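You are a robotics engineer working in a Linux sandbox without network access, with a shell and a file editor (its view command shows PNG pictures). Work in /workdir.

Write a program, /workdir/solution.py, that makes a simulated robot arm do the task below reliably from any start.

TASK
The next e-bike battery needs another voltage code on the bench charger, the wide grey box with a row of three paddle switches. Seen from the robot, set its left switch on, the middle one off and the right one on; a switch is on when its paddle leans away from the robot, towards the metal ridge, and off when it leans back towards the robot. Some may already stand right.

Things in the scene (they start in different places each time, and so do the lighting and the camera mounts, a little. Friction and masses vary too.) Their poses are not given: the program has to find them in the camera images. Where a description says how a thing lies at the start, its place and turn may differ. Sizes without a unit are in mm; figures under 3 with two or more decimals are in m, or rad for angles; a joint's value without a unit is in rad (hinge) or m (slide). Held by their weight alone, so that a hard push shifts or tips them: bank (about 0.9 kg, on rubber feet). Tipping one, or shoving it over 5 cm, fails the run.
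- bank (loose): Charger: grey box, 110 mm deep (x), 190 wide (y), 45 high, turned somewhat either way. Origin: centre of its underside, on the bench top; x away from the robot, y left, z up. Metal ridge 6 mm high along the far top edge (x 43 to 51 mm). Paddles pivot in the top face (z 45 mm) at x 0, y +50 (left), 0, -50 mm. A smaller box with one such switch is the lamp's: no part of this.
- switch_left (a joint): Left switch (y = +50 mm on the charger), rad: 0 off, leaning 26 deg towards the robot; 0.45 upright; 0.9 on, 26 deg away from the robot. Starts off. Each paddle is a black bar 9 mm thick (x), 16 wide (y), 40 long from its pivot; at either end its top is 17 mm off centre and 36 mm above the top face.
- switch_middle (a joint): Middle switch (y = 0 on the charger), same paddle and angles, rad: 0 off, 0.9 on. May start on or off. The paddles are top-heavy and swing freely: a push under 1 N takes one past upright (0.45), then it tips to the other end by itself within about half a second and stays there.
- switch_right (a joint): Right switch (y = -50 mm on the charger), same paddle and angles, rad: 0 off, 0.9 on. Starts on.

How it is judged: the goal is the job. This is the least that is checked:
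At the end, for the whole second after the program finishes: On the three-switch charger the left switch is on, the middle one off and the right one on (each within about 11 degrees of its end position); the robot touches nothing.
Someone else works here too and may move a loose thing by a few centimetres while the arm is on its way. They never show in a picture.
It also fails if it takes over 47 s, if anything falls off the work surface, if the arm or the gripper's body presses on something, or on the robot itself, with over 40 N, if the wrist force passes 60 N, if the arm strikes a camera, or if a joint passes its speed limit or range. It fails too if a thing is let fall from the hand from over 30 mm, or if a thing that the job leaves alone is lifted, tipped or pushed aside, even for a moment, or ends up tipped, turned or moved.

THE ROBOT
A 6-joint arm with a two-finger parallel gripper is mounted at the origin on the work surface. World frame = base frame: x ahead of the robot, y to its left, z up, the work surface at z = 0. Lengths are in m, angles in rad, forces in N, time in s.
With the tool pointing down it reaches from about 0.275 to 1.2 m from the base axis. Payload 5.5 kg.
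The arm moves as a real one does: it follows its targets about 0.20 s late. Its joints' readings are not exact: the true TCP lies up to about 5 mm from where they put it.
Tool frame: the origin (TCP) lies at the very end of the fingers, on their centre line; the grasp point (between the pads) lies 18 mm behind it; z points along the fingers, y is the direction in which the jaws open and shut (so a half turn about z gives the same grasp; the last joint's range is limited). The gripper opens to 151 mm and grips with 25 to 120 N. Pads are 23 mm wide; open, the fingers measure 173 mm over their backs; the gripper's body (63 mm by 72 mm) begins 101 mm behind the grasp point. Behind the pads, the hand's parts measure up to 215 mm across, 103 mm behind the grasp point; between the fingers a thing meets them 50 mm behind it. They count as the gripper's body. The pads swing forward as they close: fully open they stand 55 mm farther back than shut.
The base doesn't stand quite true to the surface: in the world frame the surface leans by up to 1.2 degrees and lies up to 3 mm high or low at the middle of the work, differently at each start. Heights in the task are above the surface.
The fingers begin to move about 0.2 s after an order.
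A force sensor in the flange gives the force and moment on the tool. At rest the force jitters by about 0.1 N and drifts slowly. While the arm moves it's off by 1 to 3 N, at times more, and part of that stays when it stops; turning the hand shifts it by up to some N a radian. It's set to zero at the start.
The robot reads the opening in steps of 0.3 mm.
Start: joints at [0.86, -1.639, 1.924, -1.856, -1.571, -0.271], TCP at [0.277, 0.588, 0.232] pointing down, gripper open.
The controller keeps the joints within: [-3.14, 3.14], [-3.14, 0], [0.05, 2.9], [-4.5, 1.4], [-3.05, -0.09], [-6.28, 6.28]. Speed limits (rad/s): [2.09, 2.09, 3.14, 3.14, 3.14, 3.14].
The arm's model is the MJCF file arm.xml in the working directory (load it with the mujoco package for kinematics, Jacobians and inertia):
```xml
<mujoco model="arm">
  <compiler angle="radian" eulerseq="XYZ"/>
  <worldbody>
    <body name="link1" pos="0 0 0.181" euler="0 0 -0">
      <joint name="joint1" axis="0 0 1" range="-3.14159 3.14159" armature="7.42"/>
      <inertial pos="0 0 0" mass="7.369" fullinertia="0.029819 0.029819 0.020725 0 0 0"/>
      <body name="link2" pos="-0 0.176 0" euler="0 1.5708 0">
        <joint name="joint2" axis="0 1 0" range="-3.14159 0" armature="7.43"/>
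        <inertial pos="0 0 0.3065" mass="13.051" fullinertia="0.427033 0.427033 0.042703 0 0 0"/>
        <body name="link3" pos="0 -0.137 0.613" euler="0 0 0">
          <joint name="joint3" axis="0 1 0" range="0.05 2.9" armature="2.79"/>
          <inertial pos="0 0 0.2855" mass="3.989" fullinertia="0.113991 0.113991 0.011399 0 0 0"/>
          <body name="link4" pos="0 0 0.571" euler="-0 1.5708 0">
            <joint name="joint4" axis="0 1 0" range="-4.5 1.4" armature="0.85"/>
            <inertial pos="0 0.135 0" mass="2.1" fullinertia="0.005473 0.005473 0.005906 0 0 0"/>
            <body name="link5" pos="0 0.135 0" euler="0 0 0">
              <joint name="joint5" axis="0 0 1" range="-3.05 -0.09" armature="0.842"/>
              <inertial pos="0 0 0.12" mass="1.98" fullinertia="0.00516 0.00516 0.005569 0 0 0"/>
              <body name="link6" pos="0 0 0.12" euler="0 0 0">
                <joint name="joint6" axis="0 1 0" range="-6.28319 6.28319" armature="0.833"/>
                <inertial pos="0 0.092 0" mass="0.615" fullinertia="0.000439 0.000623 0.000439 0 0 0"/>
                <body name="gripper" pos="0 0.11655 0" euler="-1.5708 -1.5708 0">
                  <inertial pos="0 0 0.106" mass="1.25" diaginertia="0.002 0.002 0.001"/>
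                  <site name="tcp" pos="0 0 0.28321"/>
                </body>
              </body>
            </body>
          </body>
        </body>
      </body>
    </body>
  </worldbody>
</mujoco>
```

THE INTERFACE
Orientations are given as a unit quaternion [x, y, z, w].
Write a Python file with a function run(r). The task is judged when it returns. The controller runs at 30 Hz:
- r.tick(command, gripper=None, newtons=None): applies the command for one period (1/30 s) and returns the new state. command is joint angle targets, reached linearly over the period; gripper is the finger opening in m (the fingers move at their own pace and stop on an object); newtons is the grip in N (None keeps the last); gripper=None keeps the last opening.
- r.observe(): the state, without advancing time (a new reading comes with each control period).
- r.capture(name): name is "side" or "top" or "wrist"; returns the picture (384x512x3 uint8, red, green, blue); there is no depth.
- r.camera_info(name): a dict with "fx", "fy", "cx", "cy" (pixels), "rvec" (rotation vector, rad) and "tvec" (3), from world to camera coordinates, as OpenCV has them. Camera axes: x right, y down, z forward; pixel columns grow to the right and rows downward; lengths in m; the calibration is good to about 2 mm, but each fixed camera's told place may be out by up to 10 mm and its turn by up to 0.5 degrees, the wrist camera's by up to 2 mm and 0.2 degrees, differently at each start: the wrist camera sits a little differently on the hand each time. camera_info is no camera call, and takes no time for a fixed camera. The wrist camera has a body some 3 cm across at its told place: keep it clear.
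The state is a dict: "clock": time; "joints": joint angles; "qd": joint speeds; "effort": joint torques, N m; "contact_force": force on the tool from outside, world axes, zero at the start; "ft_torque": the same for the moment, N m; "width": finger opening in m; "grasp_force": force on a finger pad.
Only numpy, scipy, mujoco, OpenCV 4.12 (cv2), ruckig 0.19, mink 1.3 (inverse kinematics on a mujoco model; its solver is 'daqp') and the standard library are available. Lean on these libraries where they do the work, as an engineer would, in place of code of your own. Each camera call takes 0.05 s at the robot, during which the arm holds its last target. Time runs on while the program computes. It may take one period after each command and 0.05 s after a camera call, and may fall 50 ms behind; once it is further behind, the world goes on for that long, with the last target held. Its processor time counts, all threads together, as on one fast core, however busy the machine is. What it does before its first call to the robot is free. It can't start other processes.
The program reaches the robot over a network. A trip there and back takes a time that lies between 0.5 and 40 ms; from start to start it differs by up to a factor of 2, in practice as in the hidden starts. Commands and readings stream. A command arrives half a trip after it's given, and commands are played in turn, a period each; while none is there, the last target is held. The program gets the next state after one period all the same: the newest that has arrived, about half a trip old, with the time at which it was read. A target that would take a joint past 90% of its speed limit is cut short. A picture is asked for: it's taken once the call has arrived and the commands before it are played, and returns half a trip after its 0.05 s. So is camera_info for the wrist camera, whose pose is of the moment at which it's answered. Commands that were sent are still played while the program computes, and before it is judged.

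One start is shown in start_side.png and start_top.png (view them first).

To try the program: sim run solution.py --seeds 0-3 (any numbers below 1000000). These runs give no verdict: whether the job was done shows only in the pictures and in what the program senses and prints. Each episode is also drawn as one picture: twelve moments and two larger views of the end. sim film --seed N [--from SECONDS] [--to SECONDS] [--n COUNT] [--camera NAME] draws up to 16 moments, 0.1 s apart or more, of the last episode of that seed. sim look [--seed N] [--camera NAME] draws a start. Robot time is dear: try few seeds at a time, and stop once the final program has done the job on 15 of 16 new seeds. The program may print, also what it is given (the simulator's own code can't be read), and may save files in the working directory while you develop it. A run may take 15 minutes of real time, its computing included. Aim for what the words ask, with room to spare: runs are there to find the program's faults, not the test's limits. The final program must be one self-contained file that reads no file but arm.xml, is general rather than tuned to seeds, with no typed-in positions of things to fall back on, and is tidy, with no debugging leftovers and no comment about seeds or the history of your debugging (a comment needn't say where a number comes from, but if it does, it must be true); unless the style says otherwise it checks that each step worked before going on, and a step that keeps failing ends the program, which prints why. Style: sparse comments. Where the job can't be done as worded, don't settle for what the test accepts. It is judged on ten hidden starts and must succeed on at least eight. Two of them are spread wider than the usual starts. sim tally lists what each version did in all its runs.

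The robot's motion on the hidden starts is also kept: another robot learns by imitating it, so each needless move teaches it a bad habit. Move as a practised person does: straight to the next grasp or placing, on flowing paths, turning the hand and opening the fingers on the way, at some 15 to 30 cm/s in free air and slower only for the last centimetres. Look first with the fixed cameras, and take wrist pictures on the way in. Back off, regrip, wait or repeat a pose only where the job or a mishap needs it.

View /workdir/start_side.png

View /workdir/start_top.png

```bash
cd /workdir; ls -la; cat arm.xml; sim --help; nproc; python -V
```

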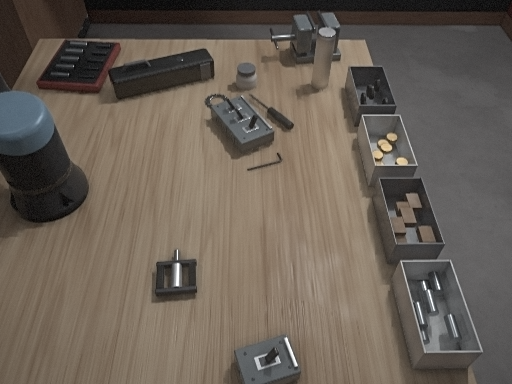

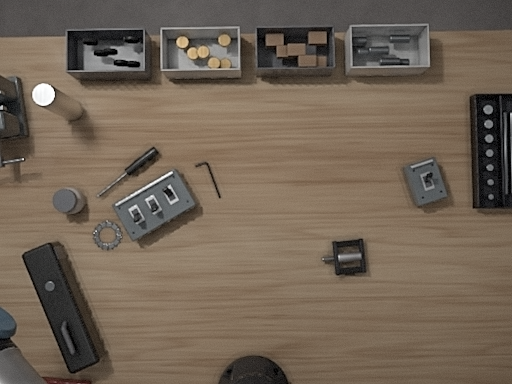

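```text
total 544
drwxr-xr-x  3 agent agent   4096 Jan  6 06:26 .
drwxr-xr-x 23 root  root    4096 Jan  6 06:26 ..
-rw-r--r--  1 agent agent   1917 Jan  1  1970 arm.xml
drwxr-xr-x  2 agent agent   4096 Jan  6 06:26 pics
-rw-r--r--  1 agent agent 255700 Jan  1  1970 start_side.png
-rw-r--r--  1 agent agent 281224 Jan  1  1970 start_top.png
<mujoco model="arm">
  <compiler angle="radian" eulerseq="XYZ"/>
  <worldbody>
    <body name="link1" pos="0 0 0.181" euler="0 0 -0">
      <joint name="joint1" axis="0 0 1" range="-3.14159 3.14159" armature="7.42"/>
      <inertial pos="0 0 0" mass="7.369" fullinertia="0.029819 0.029819 0.020725 0 0 0"/>
      <body name="link2" pos="-0 0.176 0" euler="0 1.5708 0">
        <joint name="joint2" axis="0 1 0" range="-3.14159 0" armature="7.43"/>
        <inertial pos="0 0 0.3065" mass="13.051" fullinertia="0.427033 0.427033 0.042703 0 0 0"/>
        <body name="link3" pos="0 -0.137 0.613" euler="0 0 0">
          <joint name="joint3" axis="0 1 0" range="0.05 2.9" armature="2.79"/>
          <inertial pos="0 0 0.2855" mass="3.989" fullinertia="0.113991 0.113991 0.011399 0 0 0"/>
          <body name="link4" pos="0 0 0.571" euler="-0 1.5708 0">
            <joint name="joint4" axis="0 1 0" range="-4.5 1.4" armature="0.85"/>
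            <inertial pos="0 0.135 0" mass="2.1" fullinertia="0.005473 0.005473 0.005906 0 0 0"/>
            <body name="link5" pos="0 0.135 0" euler="0 0 0">
              <joint name="joint5" axis="0 0 1" range="-3.05 -0.09" armature="0.842"/>
              <inertial pos="0 0 0.12" mass="1.98" fullinertia="0.00516 0.00516 0.005569 0 0 0"/>
              <body name="link6" pos="0 0 0.12" euler="0 0 0">
                <joint name="joint6" axis="0 1 0" range="-6.28319 6.28319" armature="0.833"/>
                <inertial pos="0 0.092 0" mass="0.615" fullinertia="0.000439 0.000623 0.000439 0 0 0"/>
                <body name="gripper" pos="0 0.11655 0" euler="-1.5708 -1.5708 0">
                  <inertial pos="0 0 0.106" mass="1.25" diaginertia="0.002 0.002 0.001"/>
                  <site name="tcp" pos="0 0 0.28321"/>
                </body>
              </body>
            </body>
          </body>
        </body>
      </body>
    </body>
  </worldbody>
</mujoco>usage: sim [-h] {run,look,film,tally} ...

positional arguments:
  {run,look,film,tally}

options:
  -h, --help            show this help message and exit
4
Python 3.13.15
```

```bash
cd /workdir; sim run --help; sim look --help; sim film --help; sim tally; sim look --seed 1; ls pics
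```

```text
usage: sim run [-h] [--seeds SEEDS] [--film] program

positional arguments:
  program

options:
  -h, --help     show this help message and exit
  --seeds SEEDS
  --film
usage: sim look [-h] [--seed SEED] [--camera CAMERA]

options:
  -h, --help       show this help message and exit
  --seed SEED
  --camera CAMERA
usage: sim film [-h] [--seed SEED] [--from START] [--to STOP] [--n N]
                [--camera CAMERA]

options:
  -h, --help       show this help message and exit
  --seed SEED
  --from START
  --to STOP
  --n N
  --camera CAMERA
no runs yet
picture: /workdir/pics/look_1.png
look_1.png
```

View /workdir/pics/look_1.png

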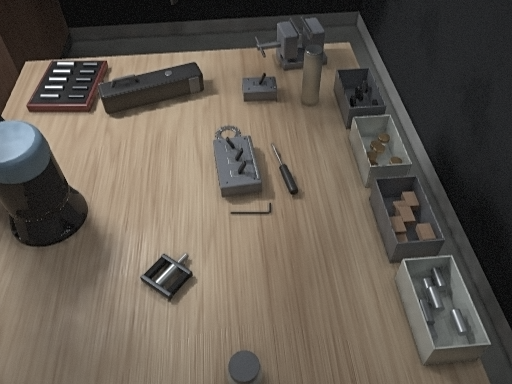

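```bash
cd /workdir; mkdir -p data; cat > grab.py <<'E'
import pickle, time, os
def run(r):
    d={'s':r.observe()}
    for c in ('top','side','wrist'):
        d[c]=(r.capture(c), r.camera_info(c))
    print(d['s'], {c:d[c][1] for c in ('top','side','wrist')})
    pickle.dump(d,open('/workdir/data/g_%d.pkl'%time.time_ns(),'wb'))
E
time sim run grab.py --seeds 0-3; ls data pics
```

```text
seed 0: ran (1.52 s)
  peaks (forces smoothed over 0.04 s; joint_speed as a share of its limit): {'wrist_N': 0.03, 'joint_speed': 0.0}
  printed:
    {'clock': 0.0, 'joints': array([ 0.85998197, -1.63870982,  1.92423476, -1.85629334, -1.5707992 ,
           -0.27104716]), 'qd': array([ 0.00031625, -0.00024564, -0.0015077 ,  0.00030234, -0.00156705,
           -0.00014941]), 'effort': array([-2.00235679e-02, -4.10054179e+01, -4.69905437e+01, -4.52834429e+00,
           -2.40549272e-02,  1.39075190e-02]), 'contact_force': array([0., 0., 0.]), 'ft_torque': array([-7.73472962e-05, -1.08830117e-03,  6.58324695e-04]), 'grasp_force': 0.0, 'width': 0.15069600000000002} {'top': {'fx': 514.9374403263546, 'fy': 514.9374403263546, 'cx': 256.0875553684878, 'cy': 189.09624329552054, 'rvec': array([ 2.17594092, -2.19887727,  0.05309938]), 'tvec': array([-0.02453026,  0.54017986,  1.34422749])}, 'side': {'fx': 456.07118791355094, 'fy': 456.07118791355094, 'cx': 255.51607576108808, 'cy': 190.17802795857187, 'rvec': array([ 2.39150047, -0.0678535 ,  0.02814698]), 'tvec': array([-0.53502299,  0.04130086,  1.17826874])}, 'wrist': {'fx': 288.70862325550894, 'fy': 288.70862325550894, 'cx': 258.70974476940603, 'cy': 194.1109456339896, 'rvec': array([-2.72105165,  0.60920709,  0.10917794]), 'tvec': array([-0.0057756 ,  0.53739371,  0.68813998])}}
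seed 1: ran (1.54 s)
  peaks (forces smoothed over 0.04 s; joint_speed as a share of its limit): {'wrist_N': 0.04, 'joint_speed': 0.0}
  printed:
    {'clock': 0.0, 'joints': array([ 0.86000389, -1.63868981,  1.92420397, -1.85631497, -1.57079297,
           -0.27098904]), 'qd': array([-0.0001247 ,  0.00022346, -0.00087054,  0.00019119,  0.00063417,
            0.00048486]), 'effort': array([-8.62384755e-01, -3.93986951e+01, -4.72851408e+01, -4.58554655e+00,
            5.76252699e-04,  3.20581741e-02]), 'contact_force': array([0., 0., 0.]), 'ft_torque': array([0.01261403, 0.00840887, 0.0047531 ]), 'grasp_force': 0.0, 'width': 0.15069600000000002} {'top': {'fx': 514.9374403263546, 'fy': 514.9374403263546, 'cx': 256.0875553684878, 'cy': 189.09624329552054, 'rvec': array([ 2.17260168, -2.21756392,  0.05227632]), 'tvec': array([-9.41952903e-04,  5.28986333e-01,  1.36552892e+00])}, 'side': {'fx': 456.07118791355094, 'fy': 456.07118791355094, 'cx': 255.51607576108808, 'cy': 190.17802795857187, 'rvec': array([ 2.41629633, -0.11917872, -0.00628335]), 'tvec': array([-0.53268774,  0.06875454,  1.18485073])}, 'wrist': {'fx': 288.70862325550894, 'fy': 288.70862325550894, 'cx': 258.70974476940603, 'cy': 194.1109456339896, 'rvec': array([-2.72105131,  0.60920688,  0.10917814]), 'tvec': array([-0.00577509,  0.53739342,  0.68814037])}}
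seed 2: ran (1.54 s)
  peaks (forces smoothed over 0.04 s; joint_speed as a share of its limit): {'wrist_N': 0.05, 'joint_speed': 0.0}
  printed:
    {'clock': 0.0, 'joints': array([ 0.86003326, -1.6386889 ,  1.92421814, -1.85629532, -1.57081681,
           -0.27097144]), 'qd': array([-0.0001029 , -0.00026281,  0.00027693,  0.00039001,  0.00037261,
           -0.00086039]), 'effort': array([ 1.88530426e-01, -4.14572976e+01, -4.69174378e+01, -4.51465689e+00,
           -1.72111100e-02, -2.47728071e-02]), 'contact_force': array([0., 0., 0.]), 'ft_torque': array([-0.00019364,  0.00183254,  0.00138191]), 'grasp_force': 0.0, 'width': 0.15069600000000002} {'top': {'fx': 514.9374403263546, 'fy': 514.9374403263546, 'cx': 256.0875553684878, 'cy': 189.09624329552054, 'rvec': array([ 2.20293661, -2.17719877,  0.08271385]), 'tvec': array([-0.03614625,  0.54125729,  1.36556352])}, 'side': {'fx': 456.07118791355094, 'fy': 456.07118791355094, 'cx': 255.51607576108808, 'cy': 190.17802795857187, 'rvec': array([ 2.42422616, -0.08865819,  0.05176371]), 'tvec': array([-0.55516904,  0.04085258,  1.18097163])}, 'wrist': {'fx': 288.70862325550894, 'fy': 288.70862325550894, 'cx': 258.70974476940603, 'cy': 194.1109456339896, 'rvec': array([-2.72105157,  0.60920703,  0.10917817]), 'tvec': array([-0.00577579,  0.53739248,  0.68814126])}}
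seed 3: ran (1.52 s)
  peaks (forces smoothed over 0.04 s; joint_speed as a share of its limit): {'wrist_N': 0.03, 'joint_speed': 0.0}
  printed:
    {'clock': 0.0, 'joints': array([ 0.86001215, -1.63869298,  1.92419616, -1.85629782, -1.57076348,
           -0.27100075]), 'qd': array([-3.88830465e-04,  4.77076261e-04, -1.19599081e-04,  5.17966549e-04,
           -2.04465603e-05, -5.73434369e-04]), 'effort': array([ 1.02853870e+00, -4.18759448e+01, -4.68487927e+01, -4.46153867e+00,
            5.44265926e-02, -4.94211715e-03]), 'contact_force': array([0., 0., 0.]), 'ft_torque': array([-0.00993033,  0.00155536,  0.00757014]), 'grasp_force': 0.0, 'width': 0.15069600000000002} {'top': {'fx': 514.9374403263546, 'fy': 514.9374403263546, 'cx': 256.0875553684878, 'cy': 189.09624329552054, 'rvec': array([ 2.21251625, -2.16127571,  0.05016843]), 'tvec': array([-0.02049209,  0.51618849,  1.36728675])}, 'side': {'fx': 456.07118791355094, 'fy': 456.07118791355094, 'cx': 255.51607576108808, 'cy': 190.17802795857187, 'rvec': array([ 2.41320653, -0.0717066 ,  0.06559757]), 'tvec': array([-0.52763821,  0.03467908,  1.14466558])}, 'wrist': {'fx': 288.70862325550894, 'fy': 288.70862325550894, 'cx': 258.70974476940603, 'cy': 194.1109456339896, 'rvec': array([-2.72105133,  0.60920713,  0.10917821]), 'tvec': array([-0.0057757 ,  0.53739334,  0.68814007])}}
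4 run
data:
g_1799216842819836220.pkl
g_1799216843018700793.pkl
g_1799216843415169126.pkl
g_1799216843436099087.pkl

pics:
look_1.png

real	0m6.059s
user	0m0.034s
sys	0m0.000s
```

```bash
cd /workdir; cat > mont.py <<'E'
import pickle,glob,cv2,numpy as np
rows=[]
for f in sorted(glob.glob('data/g_*.pkl')):
    d=pickle.load(open(f,'rb'))
    rows.append(np.hstack([d[c][0] for c in ('top','side','wrist')]))
cv2.imwrite('pics/m.png',np.vstack(rows)[:,:,::-1])
import mujoco
m=mujoco.MjModel.from_xml_path('arm.xml');dd=mujoco.MjData(m)
dd.qpos[:]=d['s']['joints'];mujoco.mj_forward(m,dd)
R=dd.site_xmat[0].reshape(3,3);p=dd.site_xpos[0]
print(R,p)
for c in ('top','side','wrist'):
    i=d[c][1];Rc=cv2.Rodrigues(i['rvec'])[0];pc=-Rc.T@i['tvec']
    print(c,pc,Rc.T)
print(R.T@(pc-p),R.T@Rc.T)
E
python mont.py; for s in 4 5 6 7 8 9 10 11 12 13 14 15; do sim look --seed $s --camera top; done; ls pics
```

View /workdir/pics/m.png

```text
[[ 4.25747606e-01  9.04841962e-01 -5.68174109e-06]
 [ 9.04841961e-01 -4.25747606e-01 -4.34199672e-05]
 [-4.17071959e-05  1.33448693e-05 -9.99999999e-01]] [0.27673296 0.58815085 0.2319905 ]
top [ 0.44710727 -0.0203892   1.39953888] [[ 0.01149221 -0.99759875  0.06829834]
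 [-0.99990517 -0.01198341 -0.00678659]
 [ 0.00758874 -0.06821387 -0.99764186]]
side [ 0.48299783 -0.78471739  0.92493638] [[ 0.99685823 -0.05007752  0.06136709]
 [-0.07805706 -0.75262323  0.65380836]
 [ 0.01344519 -0.65654438 -0.75416756]]
wrist [0.32237567 0.67184122 0.45504475] [[ 0.90461937 -0.39931117 -0.14904493]
 [-0.42621895 -0.84660244 -0.31875024]
 [ 0.00109873  0.35187341 -0.93604695]]
[ 0.09514954  0.00567144 -0.22305814] [[-5.21307311e-04 -9.36061863e-01 -3.51835071e-01]
 [ 9.99999275e-01 -8.69844094e-04  8.32551880e-04]
 [-1.08536172e-03 -3.51834382e-01  9.36061638e-01]]
picture: /workdir/pics/look_2.png
picture: /workdir/pics/look_3.png
picture: /workdir/pics/look_4.png
picture: /workdir/pics/look_5.png
picture: /workdir/pics/look_6.png
picture: /workdir/pics/look_7.png
picture: /workdir/pics/look_8.png
picture: /workdir/pics/look_9.png
picture: /workdir/pics/look_10.png
picture: /workdir/pics/look_11.png
picture: /workdir/pics/look_12.png
picture: /workdir/pics/look_13.png
look_1.png
look_10.png
look_11.png
look_12.png
look_13.png
look_2.png
look_3.png
look_4.png
look_5.png
look_6.png
look_7.png
look_8.png
look_9.png
m.png
```

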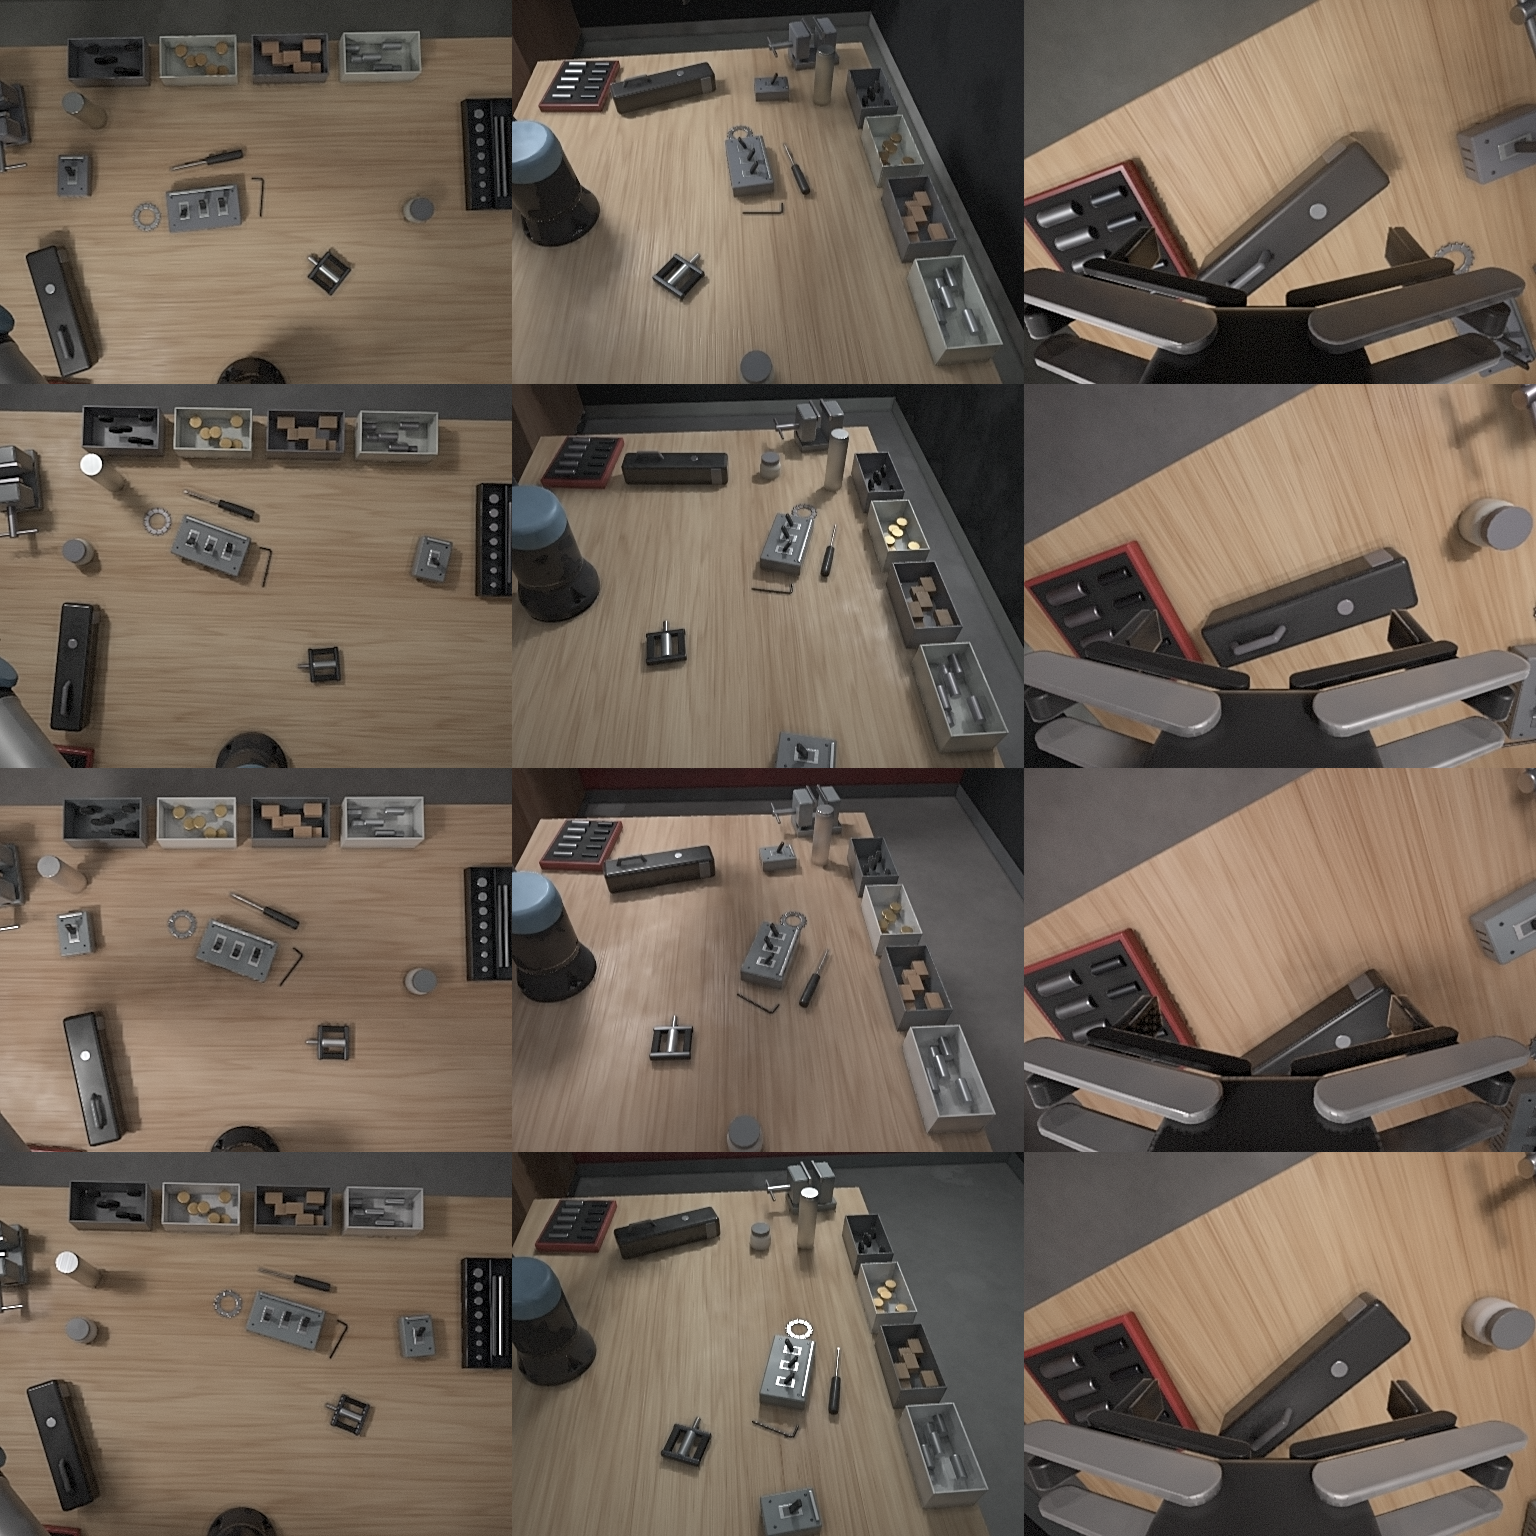

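```bash
cd /workdir; python - <<'E'
import cv2,numpy as np,pickle,glob
ims=[cv2.imread(f'pics/look_{i}.png') for i in range(2,14)]
cv2.imwrite('pics/m.png',np.vstack([np.hstack(ims[i:i+3]) for i in range(0,12,3)]))
cs=[((205,207),(238,165)),((212,162),(275,158)),((237,182),(258,185)),((286,168),(276,218))]
a=[];b=[]
for f,c in zip(sorted(glob.glob('data/g_*.pkl')),cs):
    d=pickle.load(open(f,'rb'))
    for n,(u,v),L in zip(('top','side'),c,(a,b)):
        L.append(cv2.resize(d[n][0][v-50:v+50,u-50:u+50,::-1],None,fx=4.5,fy=4.5,interpolation=cv2.INTER_CUBIC))
cv2.imwrite('pics/z.png',np.vstack([np.hstack(a),np.hstack(b)]))
E
```

View /workdir/pics/m.png

View /workdir/pics/z.png

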